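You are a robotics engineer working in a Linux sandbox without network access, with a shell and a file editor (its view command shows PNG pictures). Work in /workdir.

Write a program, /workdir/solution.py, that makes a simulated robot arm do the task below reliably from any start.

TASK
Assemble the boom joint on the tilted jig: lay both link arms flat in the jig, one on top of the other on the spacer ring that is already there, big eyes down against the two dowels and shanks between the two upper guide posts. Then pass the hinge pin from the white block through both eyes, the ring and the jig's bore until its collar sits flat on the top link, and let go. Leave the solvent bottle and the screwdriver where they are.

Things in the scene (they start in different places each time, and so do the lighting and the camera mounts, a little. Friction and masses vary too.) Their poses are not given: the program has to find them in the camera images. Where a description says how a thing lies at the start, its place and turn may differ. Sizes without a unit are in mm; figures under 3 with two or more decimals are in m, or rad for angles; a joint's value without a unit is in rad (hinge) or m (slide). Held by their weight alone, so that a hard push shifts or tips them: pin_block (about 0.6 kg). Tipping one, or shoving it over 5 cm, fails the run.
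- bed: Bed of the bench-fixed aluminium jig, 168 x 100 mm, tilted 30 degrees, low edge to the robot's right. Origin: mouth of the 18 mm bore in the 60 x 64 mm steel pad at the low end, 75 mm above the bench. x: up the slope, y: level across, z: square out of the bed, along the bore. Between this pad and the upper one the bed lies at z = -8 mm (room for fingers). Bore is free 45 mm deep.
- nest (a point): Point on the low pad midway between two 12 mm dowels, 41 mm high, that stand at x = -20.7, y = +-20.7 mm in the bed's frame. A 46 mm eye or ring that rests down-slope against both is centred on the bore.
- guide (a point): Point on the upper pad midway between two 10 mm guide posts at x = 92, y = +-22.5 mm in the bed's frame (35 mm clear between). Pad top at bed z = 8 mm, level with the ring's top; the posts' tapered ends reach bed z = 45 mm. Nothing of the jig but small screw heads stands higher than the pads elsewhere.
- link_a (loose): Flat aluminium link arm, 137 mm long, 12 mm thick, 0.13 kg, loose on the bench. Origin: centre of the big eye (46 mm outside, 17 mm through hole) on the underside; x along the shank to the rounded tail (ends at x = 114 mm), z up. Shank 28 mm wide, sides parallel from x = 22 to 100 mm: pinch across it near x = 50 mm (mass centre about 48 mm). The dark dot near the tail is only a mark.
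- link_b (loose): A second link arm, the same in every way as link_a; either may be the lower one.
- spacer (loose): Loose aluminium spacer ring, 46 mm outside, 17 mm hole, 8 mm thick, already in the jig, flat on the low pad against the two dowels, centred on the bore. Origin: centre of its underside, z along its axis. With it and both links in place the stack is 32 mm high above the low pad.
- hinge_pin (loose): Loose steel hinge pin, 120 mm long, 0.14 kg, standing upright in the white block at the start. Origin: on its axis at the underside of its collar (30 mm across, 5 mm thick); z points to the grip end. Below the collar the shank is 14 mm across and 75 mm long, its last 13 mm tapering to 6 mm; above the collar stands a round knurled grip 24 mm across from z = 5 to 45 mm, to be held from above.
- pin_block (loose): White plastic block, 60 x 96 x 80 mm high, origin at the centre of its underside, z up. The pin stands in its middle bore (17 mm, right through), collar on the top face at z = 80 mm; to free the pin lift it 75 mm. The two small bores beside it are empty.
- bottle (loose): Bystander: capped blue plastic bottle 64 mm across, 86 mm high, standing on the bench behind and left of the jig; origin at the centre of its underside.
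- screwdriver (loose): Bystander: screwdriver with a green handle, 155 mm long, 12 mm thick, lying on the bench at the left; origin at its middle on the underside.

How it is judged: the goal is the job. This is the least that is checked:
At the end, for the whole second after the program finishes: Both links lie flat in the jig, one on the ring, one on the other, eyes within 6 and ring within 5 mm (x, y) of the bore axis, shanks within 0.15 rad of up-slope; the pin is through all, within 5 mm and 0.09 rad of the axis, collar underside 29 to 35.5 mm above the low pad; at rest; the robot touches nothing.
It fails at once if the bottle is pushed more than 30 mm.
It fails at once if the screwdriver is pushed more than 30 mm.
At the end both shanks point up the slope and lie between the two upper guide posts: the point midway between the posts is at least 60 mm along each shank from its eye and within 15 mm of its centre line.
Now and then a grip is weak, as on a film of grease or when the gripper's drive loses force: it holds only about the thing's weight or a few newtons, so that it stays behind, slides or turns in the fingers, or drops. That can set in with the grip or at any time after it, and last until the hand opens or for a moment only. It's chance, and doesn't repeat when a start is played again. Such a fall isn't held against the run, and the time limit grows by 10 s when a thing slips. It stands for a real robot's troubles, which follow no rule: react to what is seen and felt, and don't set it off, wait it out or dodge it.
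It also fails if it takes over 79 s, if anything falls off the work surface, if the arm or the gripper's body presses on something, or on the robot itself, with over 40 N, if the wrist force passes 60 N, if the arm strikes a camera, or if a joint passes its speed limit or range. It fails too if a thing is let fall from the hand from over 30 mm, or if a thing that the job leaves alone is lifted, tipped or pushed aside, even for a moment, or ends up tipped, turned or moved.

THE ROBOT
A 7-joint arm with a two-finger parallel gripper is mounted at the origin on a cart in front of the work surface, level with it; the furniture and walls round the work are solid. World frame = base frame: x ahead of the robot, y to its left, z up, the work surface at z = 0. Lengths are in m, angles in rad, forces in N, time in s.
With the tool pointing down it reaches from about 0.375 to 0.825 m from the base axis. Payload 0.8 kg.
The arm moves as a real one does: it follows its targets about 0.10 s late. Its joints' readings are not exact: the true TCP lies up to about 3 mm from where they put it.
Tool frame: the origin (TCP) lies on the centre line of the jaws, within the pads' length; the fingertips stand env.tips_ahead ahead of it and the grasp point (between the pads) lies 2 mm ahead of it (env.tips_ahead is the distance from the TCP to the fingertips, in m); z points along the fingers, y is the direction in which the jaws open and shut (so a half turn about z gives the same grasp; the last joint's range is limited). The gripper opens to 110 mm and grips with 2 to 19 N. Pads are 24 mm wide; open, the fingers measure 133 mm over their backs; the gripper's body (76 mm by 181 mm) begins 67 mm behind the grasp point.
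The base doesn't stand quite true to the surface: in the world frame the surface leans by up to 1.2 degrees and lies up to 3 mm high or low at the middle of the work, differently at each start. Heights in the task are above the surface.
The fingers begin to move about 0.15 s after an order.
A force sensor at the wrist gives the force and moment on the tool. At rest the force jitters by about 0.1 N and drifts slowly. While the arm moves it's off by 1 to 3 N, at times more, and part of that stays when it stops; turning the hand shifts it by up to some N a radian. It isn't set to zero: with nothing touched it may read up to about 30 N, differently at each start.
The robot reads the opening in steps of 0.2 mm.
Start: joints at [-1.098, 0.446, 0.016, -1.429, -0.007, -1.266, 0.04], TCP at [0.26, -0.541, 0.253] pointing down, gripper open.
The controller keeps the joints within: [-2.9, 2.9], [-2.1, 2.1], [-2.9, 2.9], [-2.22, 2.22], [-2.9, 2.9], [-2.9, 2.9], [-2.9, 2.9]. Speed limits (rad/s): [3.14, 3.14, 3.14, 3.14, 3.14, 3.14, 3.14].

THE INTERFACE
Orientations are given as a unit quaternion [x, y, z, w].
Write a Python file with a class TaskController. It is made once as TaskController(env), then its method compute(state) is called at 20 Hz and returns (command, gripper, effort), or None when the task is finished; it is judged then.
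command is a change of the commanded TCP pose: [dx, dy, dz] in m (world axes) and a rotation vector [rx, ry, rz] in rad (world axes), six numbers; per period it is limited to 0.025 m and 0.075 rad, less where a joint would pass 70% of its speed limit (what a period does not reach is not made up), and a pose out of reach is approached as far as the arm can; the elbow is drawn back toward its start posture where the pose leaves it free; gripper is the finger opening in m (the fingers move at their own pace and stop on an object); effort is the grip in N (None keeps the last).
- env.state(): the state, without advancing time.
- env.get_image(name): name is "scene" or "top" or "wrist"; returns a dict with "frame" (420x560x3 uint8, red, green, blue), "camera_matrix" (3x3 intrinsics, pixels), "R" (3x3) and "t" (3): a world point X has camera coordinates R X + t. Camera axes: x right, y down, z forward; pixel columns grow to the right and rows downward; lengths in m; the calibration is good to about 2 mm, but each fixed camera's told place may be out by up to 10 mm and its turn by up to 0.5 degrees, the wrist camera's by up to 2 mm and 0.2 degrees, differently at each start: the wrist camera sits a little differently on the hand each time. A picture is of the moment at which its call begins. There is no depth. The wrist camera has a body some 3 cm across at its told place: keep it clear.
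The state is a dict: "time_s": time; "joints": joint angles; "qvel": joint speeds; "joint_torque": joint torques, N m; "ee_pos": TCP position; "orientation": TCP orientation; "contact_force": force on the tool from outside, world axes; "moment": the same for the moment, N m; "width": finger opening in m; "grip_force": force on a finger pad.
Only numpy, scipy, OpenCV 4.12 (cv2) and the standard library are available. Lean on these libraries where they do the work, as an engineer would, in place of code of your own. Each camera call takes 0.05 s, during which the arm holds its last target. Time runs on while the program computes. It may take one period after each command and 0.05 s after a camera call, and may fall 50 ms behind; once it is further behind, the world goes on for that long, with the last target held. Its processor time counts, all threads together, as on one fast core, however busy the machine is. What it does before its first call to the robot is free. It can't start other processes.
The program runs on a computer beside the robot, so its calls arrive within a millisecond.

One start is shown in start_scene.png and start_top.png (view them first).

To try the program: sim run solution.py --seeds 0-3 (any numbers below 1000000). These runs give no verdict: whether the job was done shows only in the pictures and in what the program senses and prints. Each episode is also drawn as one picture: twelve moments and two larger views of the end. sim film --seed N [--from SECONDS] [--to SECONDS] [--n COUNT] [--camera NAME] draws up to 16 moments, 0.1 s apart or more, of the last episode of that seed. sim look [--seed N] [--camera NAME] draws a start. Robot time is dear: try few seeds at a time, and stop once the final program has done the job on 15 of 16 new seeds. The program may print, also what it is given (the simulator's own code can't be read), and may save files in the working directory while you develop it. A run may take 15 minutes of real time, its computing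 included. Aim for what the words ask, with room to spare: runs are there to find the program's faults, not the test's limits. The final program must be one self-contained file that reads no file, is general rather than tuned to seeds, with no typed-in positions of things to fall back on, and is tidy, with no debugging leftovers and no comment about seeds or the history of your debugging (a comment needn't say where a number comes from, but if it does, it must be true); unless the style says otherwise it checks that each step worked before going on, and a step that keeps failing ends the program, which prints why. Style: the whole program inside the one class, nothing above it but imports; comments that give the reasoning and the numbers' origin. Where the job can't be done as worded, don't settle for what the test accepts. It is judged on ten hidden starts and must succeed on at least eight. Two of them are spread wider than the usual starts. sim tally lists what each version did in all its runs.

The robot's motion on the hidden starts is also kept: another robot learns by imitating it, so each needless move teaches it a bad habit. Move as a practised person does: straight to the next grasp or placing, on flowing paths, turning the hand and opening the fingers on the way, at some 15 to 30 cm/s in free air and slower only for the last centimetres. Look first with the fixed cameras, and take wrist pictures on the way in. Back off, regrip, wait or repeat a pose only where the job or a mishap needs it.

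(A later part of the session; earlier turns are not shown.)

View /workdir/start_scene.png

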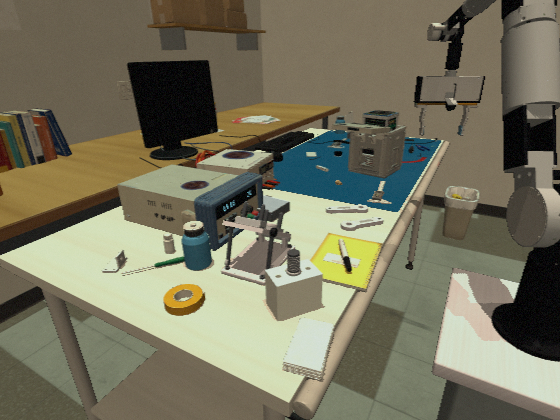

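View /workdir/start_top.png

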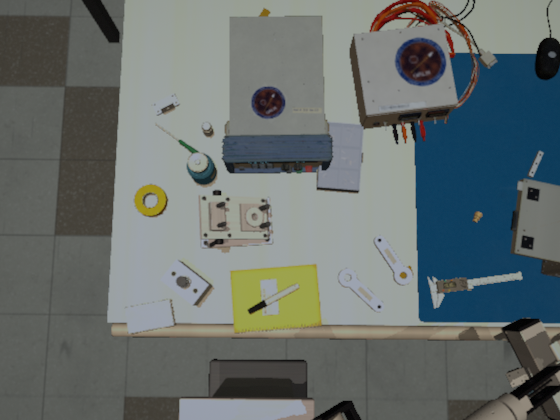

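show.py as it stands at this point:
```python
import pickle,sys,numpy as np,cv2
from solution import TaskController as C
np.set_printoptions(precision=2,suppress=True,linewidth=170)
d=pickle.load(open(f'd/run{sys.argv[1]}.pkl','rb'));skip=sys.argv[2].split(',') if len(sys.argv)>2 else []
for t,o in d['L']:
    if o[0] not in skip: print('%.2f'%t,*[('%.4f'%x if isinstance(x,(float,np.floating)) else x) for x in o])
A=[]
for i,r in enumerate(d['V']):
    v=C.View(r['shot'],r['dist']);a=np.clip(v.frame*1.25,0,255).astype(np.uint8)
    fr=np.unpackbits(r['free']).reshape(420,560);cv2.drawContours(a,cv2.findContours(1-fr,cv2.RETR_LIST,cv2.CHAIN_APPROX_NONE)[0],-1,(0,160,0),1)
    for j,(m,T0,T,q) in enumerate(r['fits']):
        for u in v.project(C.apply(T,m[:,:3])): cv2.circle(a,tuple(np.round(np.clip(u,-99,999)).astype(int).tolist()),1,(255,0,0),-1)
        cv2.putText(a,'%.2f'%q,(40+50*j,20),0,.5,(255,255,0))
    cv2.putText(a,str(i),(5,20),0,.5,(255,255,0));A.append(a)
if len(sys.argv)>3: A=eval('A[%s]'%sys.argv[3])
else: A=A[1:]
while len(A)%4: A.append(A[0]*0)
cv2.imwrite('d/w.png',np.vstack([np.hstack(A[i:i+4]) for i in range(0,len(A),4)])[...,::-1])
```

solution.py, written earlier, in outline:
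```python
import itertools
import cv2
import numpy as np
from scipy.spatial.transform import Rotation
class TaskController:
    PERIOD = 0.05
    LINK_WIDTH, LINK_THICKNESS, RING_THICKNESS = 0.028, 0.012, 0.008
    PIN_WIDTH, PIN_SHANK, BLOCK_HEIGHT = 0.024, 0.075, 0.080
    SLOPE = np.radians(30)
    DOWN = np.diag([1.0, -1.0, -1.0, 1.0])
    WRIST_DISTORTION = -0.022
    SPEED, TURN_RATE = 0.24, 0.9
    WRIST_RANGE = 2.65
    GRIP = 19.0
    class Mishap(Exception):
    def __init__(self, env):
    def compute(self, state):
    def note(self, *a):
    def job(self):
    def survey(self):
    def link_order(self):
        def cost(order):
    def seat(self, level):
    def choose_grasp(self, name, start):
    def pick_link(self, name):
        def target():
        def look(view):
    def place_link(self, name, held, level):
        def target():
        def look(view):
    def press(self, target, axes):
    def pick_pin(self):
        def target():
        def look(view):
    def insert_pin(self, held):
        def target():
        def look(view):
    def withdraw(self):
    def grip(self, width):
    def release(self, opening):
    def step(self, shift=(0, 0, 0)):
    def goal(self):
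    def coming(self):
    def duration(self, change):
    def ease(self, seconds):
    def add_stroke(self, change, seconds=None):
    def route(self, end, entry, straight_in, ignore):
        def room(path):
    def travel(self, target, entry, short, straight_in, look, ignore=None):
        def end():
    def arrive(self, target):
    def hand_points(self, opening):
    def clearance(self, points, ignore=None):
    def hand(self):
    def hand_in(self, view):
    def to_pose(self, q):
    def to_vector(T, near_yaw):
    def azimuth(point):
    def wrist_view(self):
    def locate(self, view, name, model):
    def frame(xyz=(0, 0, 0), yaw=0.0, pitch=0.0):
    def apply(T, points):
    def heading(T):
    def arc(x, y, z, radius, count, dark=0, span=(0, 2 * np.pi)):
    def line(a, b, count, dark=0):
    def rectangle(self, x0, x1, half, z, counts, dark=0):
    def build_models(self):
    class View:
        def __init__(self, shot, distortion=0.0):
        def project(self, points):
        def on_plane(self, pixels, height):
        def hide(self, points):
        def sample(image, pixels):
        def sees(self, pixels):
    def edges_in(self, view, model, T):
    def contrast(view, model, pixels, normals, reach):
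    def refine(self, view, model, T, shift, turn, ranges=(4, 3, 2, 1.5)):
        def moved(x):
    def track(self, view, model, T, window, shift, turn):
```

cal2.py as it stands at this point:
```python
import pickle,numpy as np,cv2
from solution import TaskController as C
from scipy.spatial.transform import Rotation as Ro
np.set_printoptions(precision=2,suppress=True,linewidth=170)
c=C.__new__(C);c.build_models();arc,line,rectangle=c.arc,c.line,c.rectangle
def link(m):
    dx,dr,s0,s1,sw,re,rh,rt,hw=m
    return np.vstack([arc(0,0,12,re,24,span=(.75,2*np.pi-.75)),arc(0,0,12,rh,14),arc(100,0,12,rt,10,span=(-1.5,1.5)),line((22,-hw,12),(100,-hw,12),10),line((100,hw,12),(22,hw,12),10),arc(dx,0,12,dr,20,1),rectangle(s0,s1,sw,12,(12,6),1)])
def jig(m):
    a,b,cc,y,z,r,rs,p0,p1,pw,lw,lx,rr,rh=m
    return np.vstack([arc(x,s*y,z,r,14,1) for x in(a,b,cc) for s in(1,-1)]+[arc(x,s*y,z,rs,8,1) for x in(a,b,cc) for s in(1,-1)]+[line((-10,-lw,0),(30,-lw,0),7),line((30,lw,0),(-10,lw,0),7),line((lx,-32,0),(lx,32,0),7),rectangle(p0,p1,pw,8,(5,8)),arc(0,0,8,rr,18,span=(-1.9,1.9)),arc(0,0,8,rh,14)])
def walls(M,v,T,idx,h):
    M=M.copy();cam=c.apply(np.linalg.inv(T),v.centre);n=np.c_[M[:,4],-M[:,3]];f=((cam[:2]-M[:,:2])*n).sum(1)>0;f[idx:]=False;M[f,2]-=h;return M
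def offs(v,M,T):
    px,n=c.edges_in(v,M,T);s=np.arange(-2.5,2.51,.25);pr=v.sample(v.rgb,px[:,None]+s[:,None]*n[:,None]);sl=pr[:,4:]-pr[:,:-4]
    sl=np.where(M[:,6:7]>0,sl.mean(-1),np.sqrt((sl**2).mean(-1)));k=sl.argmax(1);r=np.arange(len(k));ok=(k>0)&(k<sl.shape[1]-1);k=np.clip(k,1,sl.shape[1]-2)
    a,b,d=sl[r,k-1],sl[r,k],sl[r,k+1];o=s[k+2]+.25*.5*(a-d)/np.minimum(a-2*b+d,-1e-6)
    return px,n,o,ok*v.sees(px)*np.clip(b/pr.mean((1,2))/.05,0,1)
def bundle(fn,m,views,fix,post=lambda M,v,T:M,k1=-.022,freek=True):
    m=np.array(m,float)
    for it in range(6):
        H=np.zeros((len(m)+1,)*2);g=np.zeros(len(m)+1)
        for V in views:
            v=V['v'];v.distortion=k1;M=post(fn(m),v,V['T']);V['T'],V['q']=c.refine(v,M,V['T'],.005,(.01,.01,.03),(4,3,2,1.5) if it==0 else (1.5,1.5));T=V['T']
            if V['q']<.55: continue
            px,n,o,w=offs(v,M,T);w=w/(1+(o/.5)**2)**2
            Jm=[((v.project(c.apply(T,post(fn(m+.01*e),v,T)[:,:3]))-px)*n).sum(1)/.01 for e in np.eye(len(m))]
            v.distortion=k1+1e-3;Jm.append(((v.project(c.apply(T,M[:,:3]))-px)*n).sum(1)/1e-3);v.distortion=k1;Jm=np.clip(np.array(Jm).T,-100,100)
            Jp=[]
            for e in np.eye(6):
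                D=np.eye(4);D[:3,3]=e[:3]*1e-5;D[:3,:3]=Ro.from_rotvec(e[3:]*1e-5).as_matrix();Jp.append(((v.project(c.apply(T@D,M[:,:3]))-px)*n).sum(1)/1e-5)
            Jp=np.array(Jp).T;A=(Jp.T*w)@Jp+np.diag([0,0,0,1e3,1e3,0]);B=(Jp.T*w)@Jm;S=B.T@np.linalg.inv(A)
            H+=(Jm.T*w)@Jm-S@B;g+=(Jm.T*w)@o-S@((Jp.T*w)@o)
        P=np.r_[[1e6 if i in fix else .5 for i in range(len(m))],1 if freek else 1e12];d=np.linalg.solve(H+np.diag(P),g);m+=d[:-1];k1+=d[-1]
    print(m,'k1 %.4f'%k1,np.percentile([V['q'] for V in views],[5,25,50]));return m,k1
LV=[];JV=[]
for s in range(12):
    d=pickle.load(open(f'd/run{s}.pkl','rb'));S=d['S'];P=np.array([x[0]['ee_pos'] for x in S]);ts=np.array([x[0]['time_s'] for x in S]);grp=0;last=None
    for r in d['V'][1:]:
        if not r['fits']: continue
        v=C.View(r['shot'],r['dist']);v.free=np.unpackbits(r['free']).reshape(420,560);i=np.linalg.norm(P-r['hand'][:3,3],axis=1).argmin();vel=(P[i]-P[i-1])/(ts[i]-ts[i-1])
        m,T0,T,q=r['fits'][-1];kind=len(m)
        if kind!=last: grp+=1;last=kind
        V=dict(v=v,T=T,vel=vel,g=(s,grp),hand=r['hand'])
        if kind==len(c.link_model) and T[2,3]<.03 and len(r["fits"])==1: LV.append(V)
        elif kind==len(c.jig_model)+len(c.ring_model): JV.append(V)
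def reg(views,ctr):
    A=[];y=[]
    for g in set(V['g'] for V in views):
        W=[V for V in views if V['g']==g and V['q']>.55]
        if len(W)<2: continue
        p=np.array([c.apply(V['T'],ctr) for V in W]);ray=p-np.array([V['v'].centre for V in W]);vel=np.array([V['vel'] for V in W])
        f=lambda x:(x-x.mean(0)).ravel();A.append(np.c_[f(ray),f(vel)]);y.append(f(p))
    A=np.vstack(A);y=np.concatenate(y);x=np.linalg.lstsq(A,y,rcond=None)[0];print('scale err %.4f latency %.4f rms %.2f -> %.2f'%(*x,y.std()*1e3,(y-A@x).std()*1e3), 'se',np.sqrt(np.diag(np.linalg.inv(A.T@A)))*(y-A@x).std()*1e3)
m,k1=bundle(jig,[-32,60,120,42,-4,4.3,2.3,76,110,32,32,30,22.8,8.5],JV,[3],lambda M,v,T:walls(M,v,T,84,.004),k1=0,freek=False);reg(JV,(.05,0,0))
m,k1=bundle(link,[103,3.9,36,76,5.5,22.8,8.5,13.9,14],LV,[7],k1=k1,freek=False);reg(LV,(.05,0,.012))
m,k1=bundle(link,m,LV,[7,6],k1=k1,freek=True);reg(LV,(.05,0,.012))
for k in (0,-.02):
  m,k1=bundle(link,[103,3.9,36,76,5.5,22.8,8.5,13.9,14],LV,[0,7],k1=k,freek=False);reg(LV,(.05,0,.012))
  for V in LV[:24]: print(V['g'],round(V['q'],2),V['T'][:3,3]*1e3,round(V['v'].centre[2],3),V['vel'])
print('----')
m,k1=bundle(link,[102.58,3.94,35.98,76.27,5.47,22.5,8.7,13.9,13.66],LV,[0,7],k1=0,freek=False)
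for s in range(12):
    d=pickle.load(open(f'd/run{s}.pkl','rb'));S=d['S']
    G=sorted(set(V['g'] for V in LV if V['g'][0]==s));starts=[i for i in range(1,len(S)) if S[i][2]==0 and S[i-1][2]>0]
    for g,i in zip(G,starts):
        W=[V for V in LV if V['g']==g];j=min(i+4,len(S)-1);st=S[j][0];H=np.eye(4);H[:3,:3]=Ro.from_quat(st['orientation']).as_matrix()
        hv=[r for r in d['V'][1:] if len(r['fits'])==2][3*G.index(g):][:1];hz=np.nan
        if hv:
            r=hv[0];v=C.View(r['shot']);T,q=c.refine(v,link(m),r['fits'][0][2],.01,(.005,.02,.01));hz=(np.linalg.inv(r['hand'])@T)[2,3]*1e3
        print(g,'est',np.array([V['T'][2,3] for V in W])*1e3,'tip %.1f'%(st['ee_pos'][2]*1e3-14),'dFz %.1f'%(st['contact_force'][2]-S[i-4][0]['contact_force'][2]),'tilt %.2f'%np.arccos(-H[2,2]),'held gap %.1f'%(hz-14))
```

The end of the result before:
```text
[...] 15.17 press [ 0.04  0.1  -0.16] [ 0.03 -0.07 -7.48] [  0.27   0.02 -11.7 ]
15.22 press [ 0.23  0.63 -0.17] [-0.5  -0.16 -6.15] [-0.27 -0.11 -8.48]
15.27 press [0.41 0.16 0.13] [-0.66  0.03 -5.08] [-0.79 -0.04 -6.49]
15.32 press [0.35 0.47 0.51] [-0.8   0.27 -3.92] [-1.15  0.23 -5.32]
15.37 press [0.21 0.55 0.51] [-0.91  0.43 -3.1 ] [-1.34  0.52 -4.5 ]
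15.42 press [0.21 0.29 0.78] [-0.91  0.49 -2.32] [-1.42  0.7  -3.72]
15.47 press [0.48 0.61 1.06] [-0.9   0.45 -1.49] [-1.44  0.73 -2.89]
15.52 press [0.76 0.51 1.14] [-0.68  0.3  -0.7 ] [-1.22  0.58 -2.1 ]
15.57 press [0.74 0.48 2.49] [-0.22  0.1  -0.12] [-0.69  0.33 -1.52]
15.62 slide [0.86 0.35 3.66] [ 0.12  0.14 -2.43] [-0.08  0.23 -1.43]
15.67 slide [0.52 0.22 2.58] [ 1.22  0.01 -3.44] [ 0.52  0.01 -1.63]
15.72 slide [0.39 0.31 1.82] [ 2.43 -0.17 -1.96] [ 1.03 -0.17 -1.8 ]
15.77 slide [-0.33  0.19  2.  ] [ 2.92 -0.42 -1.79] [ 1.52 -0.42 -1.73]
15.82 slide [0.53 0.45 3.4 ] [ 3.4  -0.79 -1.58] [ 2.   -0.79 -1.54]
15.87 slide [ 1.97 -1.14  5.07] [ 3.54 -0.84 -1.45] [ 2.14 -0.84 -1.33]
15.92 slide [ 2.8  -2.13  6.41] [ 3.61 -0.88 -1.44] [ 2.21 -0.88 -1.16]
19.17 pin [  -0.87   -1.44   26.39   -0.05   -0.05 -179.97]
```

```bash
cd /workdir; sed -n '1,/^def reg/p' cal2.py | sed '$d' | sed 's/elif kind==len(c.jig_model)+len(c.ring_model): JV/elif kind==len(c.block_model): JV/' > cal3.py; sed -n '/^def reg/,/^m,k1/p' cal2.py | sed '$d' >> cal3.py; cat >> cal3.py <<'E'
def block(m):
    a,b,hx,hr,r,z=m
    return np.vstack([rectangle(-a,a,b,80,(14,9)),arc(0,0,z,r,28,1),arc(-hx,0,80,hr,12,1),arc(hx,0,80,hr,12,1)])
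m,k1=bundle(block,[48,30,32.5,5,11.9,125],JV,[0],k1=0,freek=False);reg(JV,(0,0,.08))
for V in JV: print(V['g'],round(V['q'],2),V['T'][:3,3]*1e3,round(V['v'].centre[2],3))
E
OMP_NUM_THREADS=1 python3 cal3.py;  for s in 0 1 2 8 9 10 11; do python3 show.py $s grip,arrive,press,slide,grasp,route,locate,held | tail -2 ; done
python3 - <<'E'
import pickle,cv2,numpy as np
A=[]
for s in (1,2,8,9,10,11):
    d=pickle.load(open(f'/workdir/d/run{s}.pkl','rb'));A.append(np.vstack([cv2.resize(np.clip(d['V'][k]['shot']['frame'][180:,260:420]*1.4,0,255).astype(np.uint8),None,fx=2,fy=2,interpolation=cv2.INTER_CUBIC) for k in (-4,-2)]+[cv2.resize(np.clip(d['V'][-1]['shot']['frame'][100:340,240:400]*1.4,0,255).astype(np.uint8),None,fx=2,fy=2)]))
cv2.imwrite('/workdir/d/w.png',np.hstack(A)[...,::-1])
E
```

View /workdir/d/w.png

```text
[ 48.    30.13  32.11   5.06  11.89 124.89] k1 0.0000 [0.47 0.67 0.77]
scale err 0.0111 latency -0.0012 rms 0.62 -> 0.54 se [2.51 1.07]
(0, 4) 0.72 [ 399.66 -339.76    0.35] 0.396
(0, 4) 0.87 [ 400.35 -339.9     1.02] 0.349
(0, 4) 0.74 [ 400.58 -339.69    1.03] 0.306
(1, 4) 0.73 [ 463.96 -338.16    2.8 ] 0.357
(1, 4) 0.82 [ 461.45 -337.05    1.62] 0.339
(1, 4) 0.66 [ 461.76 -337.55    2.22] 0.309
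(2, 4) 0.6 [502.33 241.58   3.8 ] 0.34
(2, 4) 0.78 [502.47 241.52   3.77] 0.332
(2, 4) 0.82 [502.73 241.1    3.42] 0.305
(4, 4) 0.35 [498.22 245.     3.27] 0.351
(4, 4) 0.77 [496.38 248.83   1.11] 0.34
(4, 4) 0.77 [496.66 247.92   1.05] 0.309
(6, 4) 0.67 [450.94 235.91   5.1 ] 0.354
(6, 4) 0.75 [450.34 235.35   6.38] 0.343
(6, 4) 0.82 [450.29 235.62   6.37] 0.313
(8, 4) 0.65 [ 383.69 -267.16   -3.39] 0.369
(8, 4) 0.91 [ 385.13 -265.48    1.52] 0.342
(8, 4) 0.89 [ 385.52 -264.71    0.59] 0.3
(9, 4) 0.85 [493.99 124.95  -1.97] 0.378
(9, 4) 0.95 [494.84 123.44  -1.29] 0.343
(9, 4) 0.8 [495.42 123.07  -1.39] 0.306
(10, 4) 0.76 [ 463.51 -337.81    0.08] 0.397
(10, 4) 0.89 [ 463.18 -338.87    0.36] 0.348
(10, 4) 0.79 [ 463.41 -338.91    0.43] 0.304
(11, 4) 0.46 [ 509.32 -241.31   -2.28] 0.317
(11, 4) 0.5 [ 508.13 -241.87   -6.22] 0.333
(11, 4) 0.67 [ 510.43 -238.57   -5.33] 0.303
23.57 insert [0.17 0.62 4.21] [0.24 0.39 1.79]
23.62 insert [0.65 1.29 7.09] [0.42 0.56 1.84]
21.36 insert [0.01 0.38 3.83] [ -0.38   0.23 -71.62]
21.41 insert [0.65 1.15 9.51] [  0.14   0.37 -71.35]
21.76 insert [0.95 0.55 4.94] [-0.34  0.05  4.22]
21.81 insert [1.07 0.94 6.96] [-0.08  0.33  4.25]
23.77 insert [1.03 0.52 5.88] [0.29 0.26 4.23]
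23.82 insert [1.09 0.74 8.28] [0.49 0.43 4.27]
21.84 insert [-0.54 -0.2   4.78] [-0.37  0.4   4.26]
21.89 insert [0.35 0.76 8.26] [-0.31  0.49  4.31]
23.99 insert [0.8  0.4  5.27] [-0.29  0.19  1.37]
24.04 insert [0.51 0.86 6.83] [-0.1   0.46  1.39]
23.38 insert [1.31 0.27 5.37] [-0.7   0.63  4.3 ]
23.43 insert [1.56 0.75 7.5 ] [-0.5   0.83  4.34]
```

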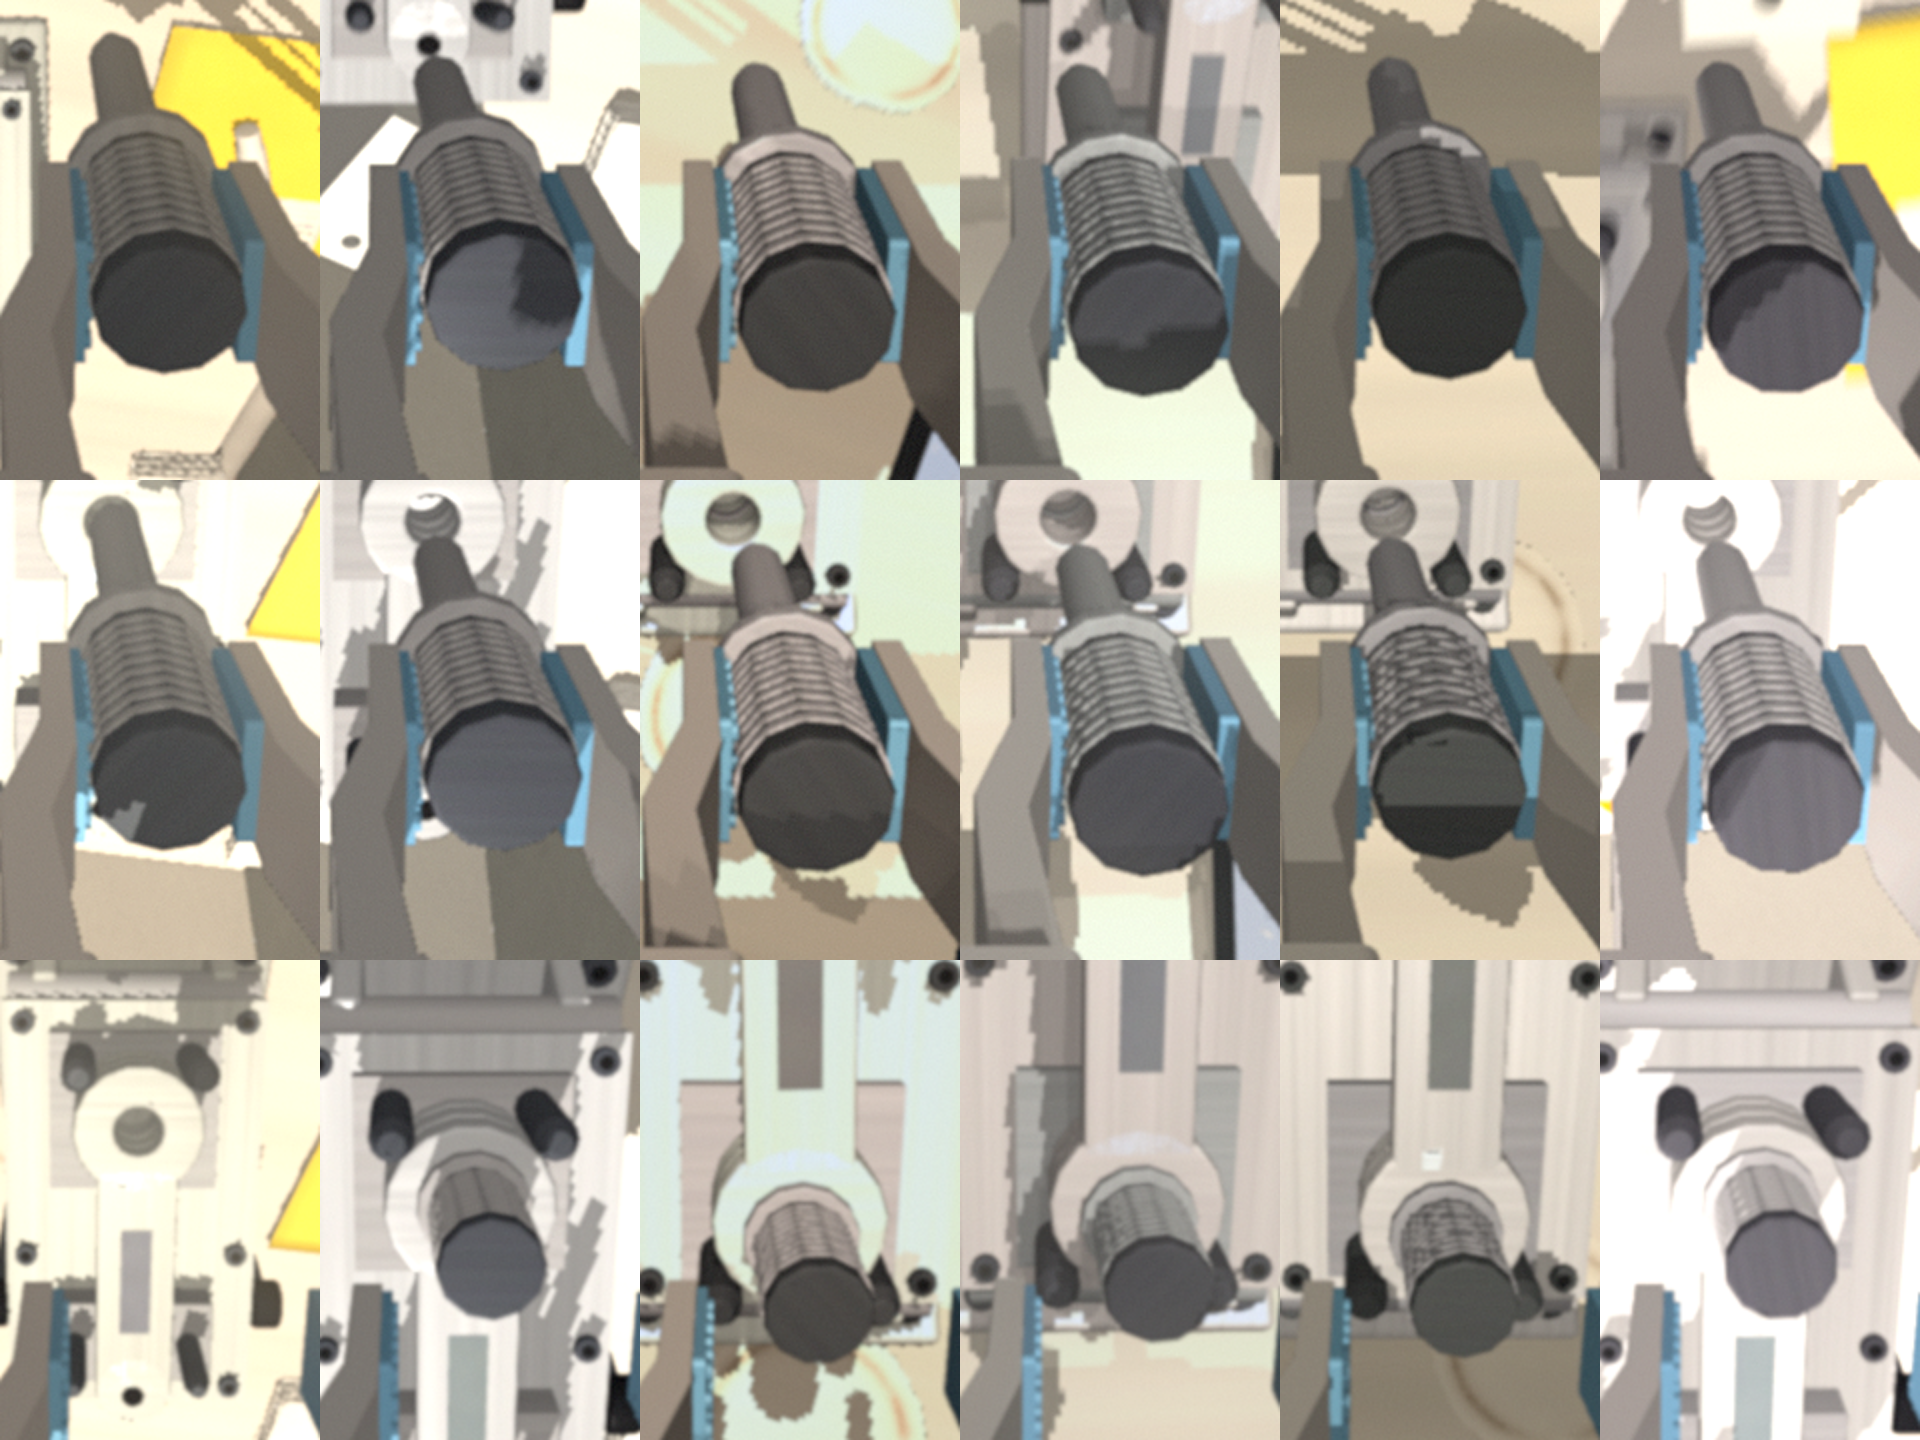

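```bash
cd /workdir; time sim look --seed 100 --camera top; python3 -c "
import cv2,glob,os
f=max(glob.glob('pics/*'),key=os.path.getmtime);print(f,cv2.imread(f).shape)"
```

```text
picture: /workdir/pics/look_1.png
pics/look_1.png (420, 560, 3)

real	0m5.756s
user	0m0.076s
sys	0m0.030s
```

```bash
cd /workdir; mkdir -p d/looks; for s in $(seq 100 159); do f=$(sim look --seed $s --camera top | awk '{print $2}'); mv $f d/looks/$s.png; done
cat > t3.py <<'E'
import pickle,numpy as np,cv2,glob,types
from solution import TaskController as C
np.set_printoptions(precision=3,suppress=True)
ref=pickle.load(open('d/s0.pkl','rb'))['top'];R=[]
for f in sorted(glob.glob('d/looks/*.png')):
    shot=dict(ref,frame=np.ascontiguousarray(cv2.imread(f)[...,::-1]))
    st=pickle.load(open('d/s0.pkl','rb'))['state']
    env=types.SimpleNamespace(state=lambda:st,get_image=lambda n:shot,tips_ahead=.014);c=C(env);log=[];c.note=lambda *a:log.append(a)
    try: c.survey()
    except Exception as e: print(f,e);continue
    for n in ('link 1','link 2'): c.choose_grasp(n,c.q)
    print(f[-7:-4],[(round(a[3]*1e3),round(float(np.hypot(*a[2][3:5])),1),round(a[5]*1e3)) for a in log if a[0]=='grasp'],np.r_[c.poses['jig'][:2,3],c.heading(c.poses['jig'])],c.poses['block'][:2,3],c.poses['link 1'][:2,3],c.poses['link 2'][:2,3])
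E
OMP_NUM_THREADS=1 python3 t3.py
```

```text
100 [(50, 0.0, 82), (50, 0.0, 59)] [ 0.601 -0.019  1.865] [0.528 0.212] [ 0.488 -0.31 ] [ 0.639 -0.29 ]
101 [(50, 0.3, 22), (50, 0.0, 74)] [ 0.564 -0.013  1.707] [ 0.484 -0.238] [ 0.631 -0.288] [0.429 0.271]
102 [(50, 0.0, 105), (50, 0.0, 31)] [ 0.623 -0.09   1.684] [ 0.413 -0.277] [0.508 0.265] [ 0.583 -0.334]
103 [(50, 0.0, 26), (50, 0.0, 30)] [ 0.584 -0.058  1.926] [0.464 0.232] [ 0.426 -0.193] [ 0.539 -0.175]
104 [(50, 0.0, 72), (50, 0.0, 54)] [ 0.58  -0.023  1.574] [0.516 0.245] [ 0.529 -0.357] [ 0.587 -0.228]
105 [(50, 0.0, 141), (50, 0.0, 53)] [ 0.562 -0.014  1.802] [ 0.389 -0.266] [ 0.564 -0.313] [0.482 0.204]
106 [(110, 0.0, 15), (50, 0.0, 34)] [ 0.587 -0.034  1.791] [ 0.504 -0.215] [0.448 0.143] [ 0.538 -0.328]
107 [(74, 0.0, 1), (50, 0.0, 37)] [ 0.579 -0.1    1.844] [ 0.463 -0.32 ] [ 0.476 -0.218] [0.514 0.083]
108 [(50, 0.0, 79), (50, 0.0, 19)] [0.605 0.029 1.753] [0.44  0.234] [ 0.545 -0.283] [ 0.559 -0.161]
109 [(50, 0.0, 70), (50, 0.0, 50)] [ 0.585 -0.067  1.641] [0.454 0.257] [ 0.517 -0.298] [ 0.428 -0.341]
110 [(50, 0.0, 44), (50, 0.0, 26)] [0.57  0.049 1.563] [0.473 0.255] [ 0.593 -0.087] [ 0.447 -0.213]
111 [(50, 0.0, 123), (50, 0.0, 120)] [ 0.552 -0.051  1.618] [0.45  0.234] [ 0.604 -0.368] [ 0.349 -0.281]
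112 [(50, 0.0, 75), (50, 0.0, 15)] [ 0.571 -0.081  1.66 ] [0.477 0.161] [ 0.366 -0.261] [ 0.495 -0.38 ]
113 [(50, 0.0, 22), (50, 0.3, 21)] [ 0.601 -0.038  1.723] [ 0.479 -0.23 ] [0.492 0.206] [ 0.547 -0.283]
114 [(50, 0.0, 70), (50, 0.0, 74)] [0.56  0.016 1.843] [0.473 0.238] [ 0.48  -0.345] [ 0.416 -0.213]
115 [(50, 0.0, 26), (50, 0.0, 17)] [ 0.597 -0.03   1.907] [ 0.408 -0.335] [0.452 0.108] [ 0.539 -0.213]
116 [(50, 0.3, 12), (50, 0.0, 58)] [ 0.581 -0.034  1.948] [ 0.414 -0.279] [ 0.525 -0.237] [0.488 0.282]
d/looks/117.png the top camera does not show the jig, the pin block and two links
118 [(50, 0.0, 37), (50, 0.0, 42)] [ 0.6   -0.036  1.832] [ 0.365 -0.297] [0.519 0.159] [ 0.537 -0.19 ]
119 [(50, 0.0, 18), (50, 0.0, 15)] [ 0.604 -0.007  1.53 ] [ 0.43  -0.306] [ 0.525 -0.268] [0.498 0.115]
120 [(50, 0.0, 30), (50, 0.0, 71)] [ 0.612 -0.021  1.731] [0.529 0.281] [ 0.596 -0.257] [ 0.495 -0.238]
d/looks/121.png the top camera does not show the jig, the pin block and two links
122 [(50, 0.0, 42), (50, 0.0, 38)] [0.6   0.003 1.621] [0.443 0.171] [ 0.562 -0.21 ] [ 0.521 -0.349]
123 [(50, 0.0, 29), (50, 0.0, 18)] [ 0.615 -0.063  1.57 ] [ 0.399 -0.319] [ 0.533 -0.298] [0.538 0.186]
124 [(50, 0.0, 57), (50, 0.0, 81)] [ 0.576 -0.008  1.876] [0.432 0.237] [ 0.426 -0.289] [ 0.513 -0.231]
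125 [(50, 0.3, 10), (50, 0.0, 104)] [ 0.584 -0.131  1.582] [ 0.493 -0.265] [ 0.496 -0.361] [0.551 0.243]
126 [(50, 0.0, 39), (50, 0.0, 39)] [0.562 0.127 2.013] [0.433 0.277] [ 0.591 -0.241] [ 0.523 -0.31 ]
127 [(50, 0.0, 35), (50, 0.0, 29)] [ 0.597 -0.027  1.76 ] [0.492 0.207] [ 0.469 -0.24 ] [ 0.614 -0.28 ]
128 [(50, 0.0, 62), (50, 0.0, 18)] [ 0.608 -0.055  1.727] [0.47  0.153] [ 0.595 -0.276] [ 0.601 -0.165]
129 [(50, 0.0, 70), (50, 0.0, 104)] [ 0.573 -0.051  1.916] [0.518 0.198] [ 0.547 -0.318] [ 0.414 -0.234]
130 [(50, 0.0, 168), (50, 0.3, 12)] [ 0.63  -0.049  1.751] [ 0.535 -0.277] [0.439 0.326] [ 0.618 -0.224]
131 [(50, 0.0, 84), (50, 0.0, 30)] [ 0.625 -0.038  1.549] [ 0.431 -0.253] [0.464 0.167] [ 0.508 -0.301]
132 [(50, 0.0, 13), (50, 0.3, 12)] [ 0.608 -0.026  1.753] [ 0.455 -0.225] [0.517 0.246] [ 0.535 -0.329]
133 [(50, 0.0, 73), (50, 0.0, 44)] [ 0.575 -0.057  1.802] [0.481 0.138] [ 0.596 -0.274] [ 0.4   -0.231]
134 [(98, 0.3, 6), (50, 0.0, 116)] [ 0.585 -0.08   1.842] [ 0.515 -0.325] [ 0.516 -0.213] [0.483 0.275]
135 [(74, 0.0, 12), (50, 0.0, 19)] [ 0.612 -0.058  1.785] [ 0.45  -0.227] [ 0.528 -0.351] [0.519 0.143]
136 [(50, 0.0, 43), (50, 0.0, 25)] [ 0.613 -0.061  1.873] [0.523 0.226] [ 0.483 -0.308] [ 0.56  -0.196]
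137 [(50, 0.0, 60), (50, 0.0, 45)] [ 0.586 -0.046  1.552] [ 0.4   -0.298] [0.44  0.133] [ 0.546 -0.246]
138 [(50, 0.0, 58), (50, 0.0, 75)] [ 0.606 -0.026  1.826] [0.459 0.244] [ 0.466 -0.253] [ 0.57  -0.344]
139 [(50, 0.0, 74), (110, 0.3, 10)] [ 0.564 -0.087  1.818] [ 0.402 -0.236] [0.457 0.237] [ 0.504 -0.249]
140 [(50, 0.0, 110), (50, 0.3, 15)] [ 0.611 -0.063  1.969] [ 0.417 -0.252] [0.528 0.308] [ 0.571 -0.251]
141 [(50, 0.0, 17), (50, 0.0, 35)] [ 0.588 -0.056  1.792] [ 0.387 -0.218] [ 0.479 -0.281] [0.504 0.177]
142 [(50, 0.0, 62), (50, 0.0, 39)] [ 0.563 -0.007  1.577] [0.455 0.275] [ 0.374 -0.269] [ 0.576 -0.256]
143 [(50, 0.3, 19), (74, 0.0, 16)] [ 0.592 -0.088  1.828] [ 0.432 -0.273] [ 0.445 -0.351] [0.493 0.107]
144 [(50, 0.0, 57), (110, 0.0, 9)] [ 0.604 -0.003  1.612] [0.529 0.255] [ 0.547 -0.215] [ 0.615 -0.278]
145 [(50, 0.0, 71), (50, 0.0, 48)] [0.618 0.023 1.518] [0.565 0.238] [ 0.544 -0.326] [ 0.474 -0.248]
146 [(50, 0.0, 54), (50, 0.0, 58)] [ 0.6   -0.014  1.981] [0.511 0.261] [ 0.546 -0.194] [ 0.566 -0.343]
147 [(50, 0.0, 61), (50, 0.0, 62)] [0.578 0.023 1.645] [ 0.425 -0.264] [0.497 0.23 ] [ 0.535 -0.302]
148 [(50, 0.0, 21), (50, 0.0, 22)] [ 0.611 -0.081  1.938] [ 0.428 -0.337] [ 0.587 -0.35 ] [0.631 0.125]
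149 [(50, 0.0, 37), (110, 0.3, 16)] [ 0.568 -0.069  1.646] [ 0.479 -0.284] [0.485 0.126] [ 0.545 -0.201]
150 [(110, 0.0, 20), (50, 0.3, 20)] [0.551 0.035 1.575] [ 0.506 -0.262] [0.476 0.236] [ 0.532 -0.368]
151 [(50, 0.0, 16), (50, 0.0, 70)] [ 0.593 -0.046  1.525] [ 0.445 -0.249] [0.473 0.217] [ 0.578 -0.287]
152 [(50, 0.0, 73), (50, 0.0, 17)] [ 0.578 -0.098  1.733] [0.506 0.199] [ 0.531 -0.233] [ 0.419 -0.235]
153 [(50, 0.0, 26), (50, 0.0, 24)] [0.559 0.039 1.499] [0.443 0.281] [ 0.588 -0.318] [ 0.464 -0.27 ]
154 [(50, 0.0, 30), (50, 0.0, 45)] [ 0.596 -0.026  1.568] [ 0.417 -0.248] [0.445 0.168] [ 0.622 -0.291]
155 [(50, 0.0, 67), (50, 0.0, 41)] [0.585 0.019 1.737] [0.499 0.271] [ 0.602 -0.298] [ 0.615 -0.112]
156 [(50, 0.0, 46), (50, 0.0, 74)] [ 0.559 -0.121  1.522] [ 0.426 -0.331] [ 0.541 -0.286] [0.518 0.107]
157 [(50, 0.0, 28), (50, 0.3, 12)] [ 0.582 -0.074  1.505] [ 0.55  -0.274] [0.469 0.179] [ 0.453 -0.247]
158 [(50, 0.0, 31), (110, 0.3, 16)] [ 0.586 -0.05   1.767] [ 0.511 -0.242] [0.45  0.203] [ 0.406 -0.294]
159 [(50, 0.0, 61), (50, 0.0, 48)] [0.545 0.043 1.906] [0.467 0.247] [ 0.35  -0.257] [ 0.507 -0.221]
```

```bash
cd /workdir; python3 - <<'E'
import cv2,numpy as np
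T=[cv2.resize(cv2.imread(f'd/looks/{s}.png')[150:350,100:470],None,fx=2.4,fy=2.4,interpolation=cv2.INTER_CUBIC) for s in (117,121,107,134,125,144)]
cv2.imwrite('d/w.png',np.vstack([np.hstack(T[i:i+2]) for i in (0,2,4)]))
E
```

View /workdir/d/w.png

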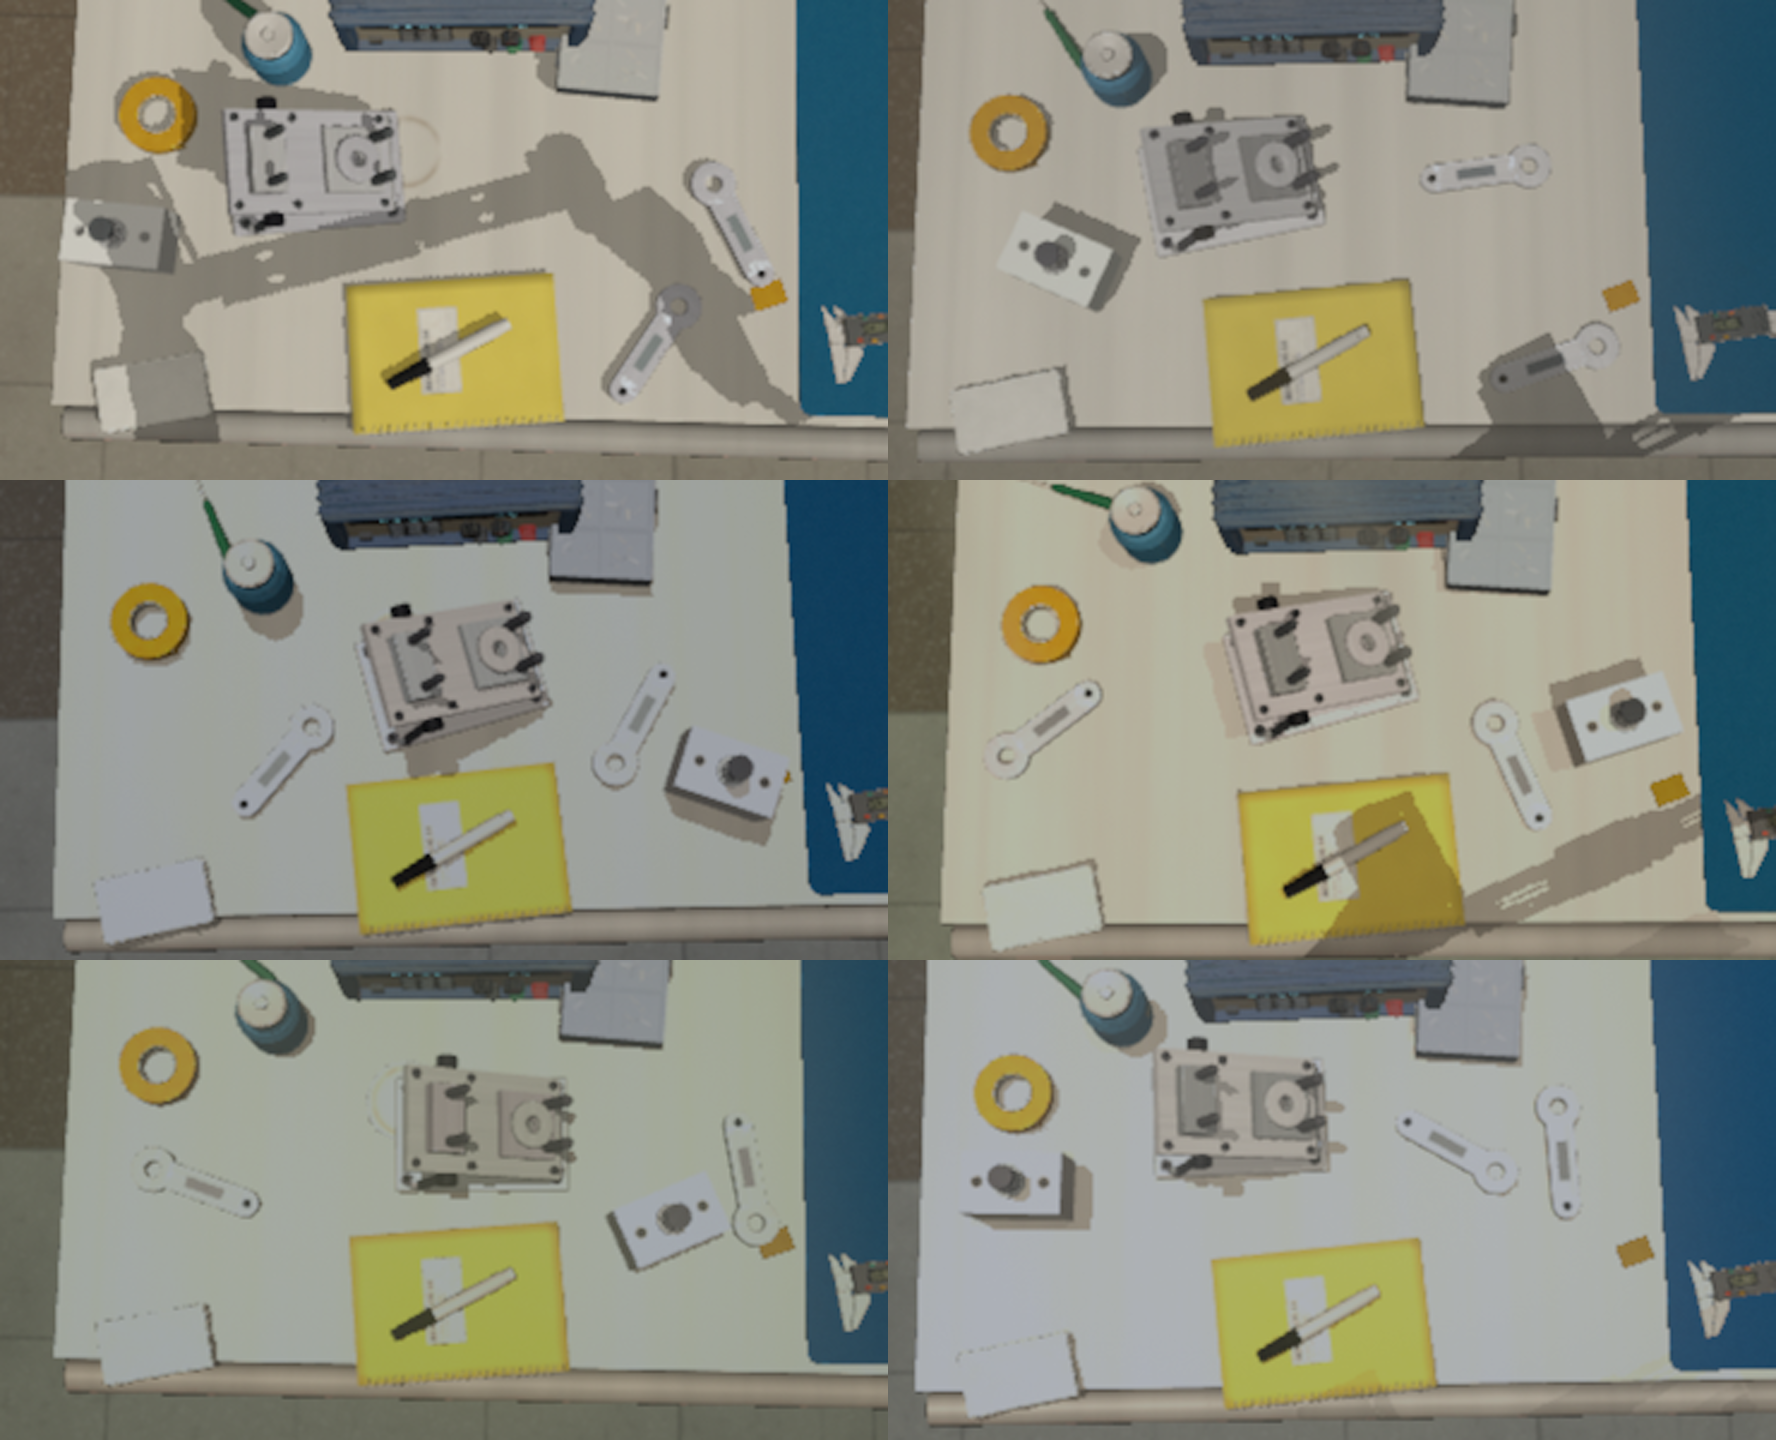

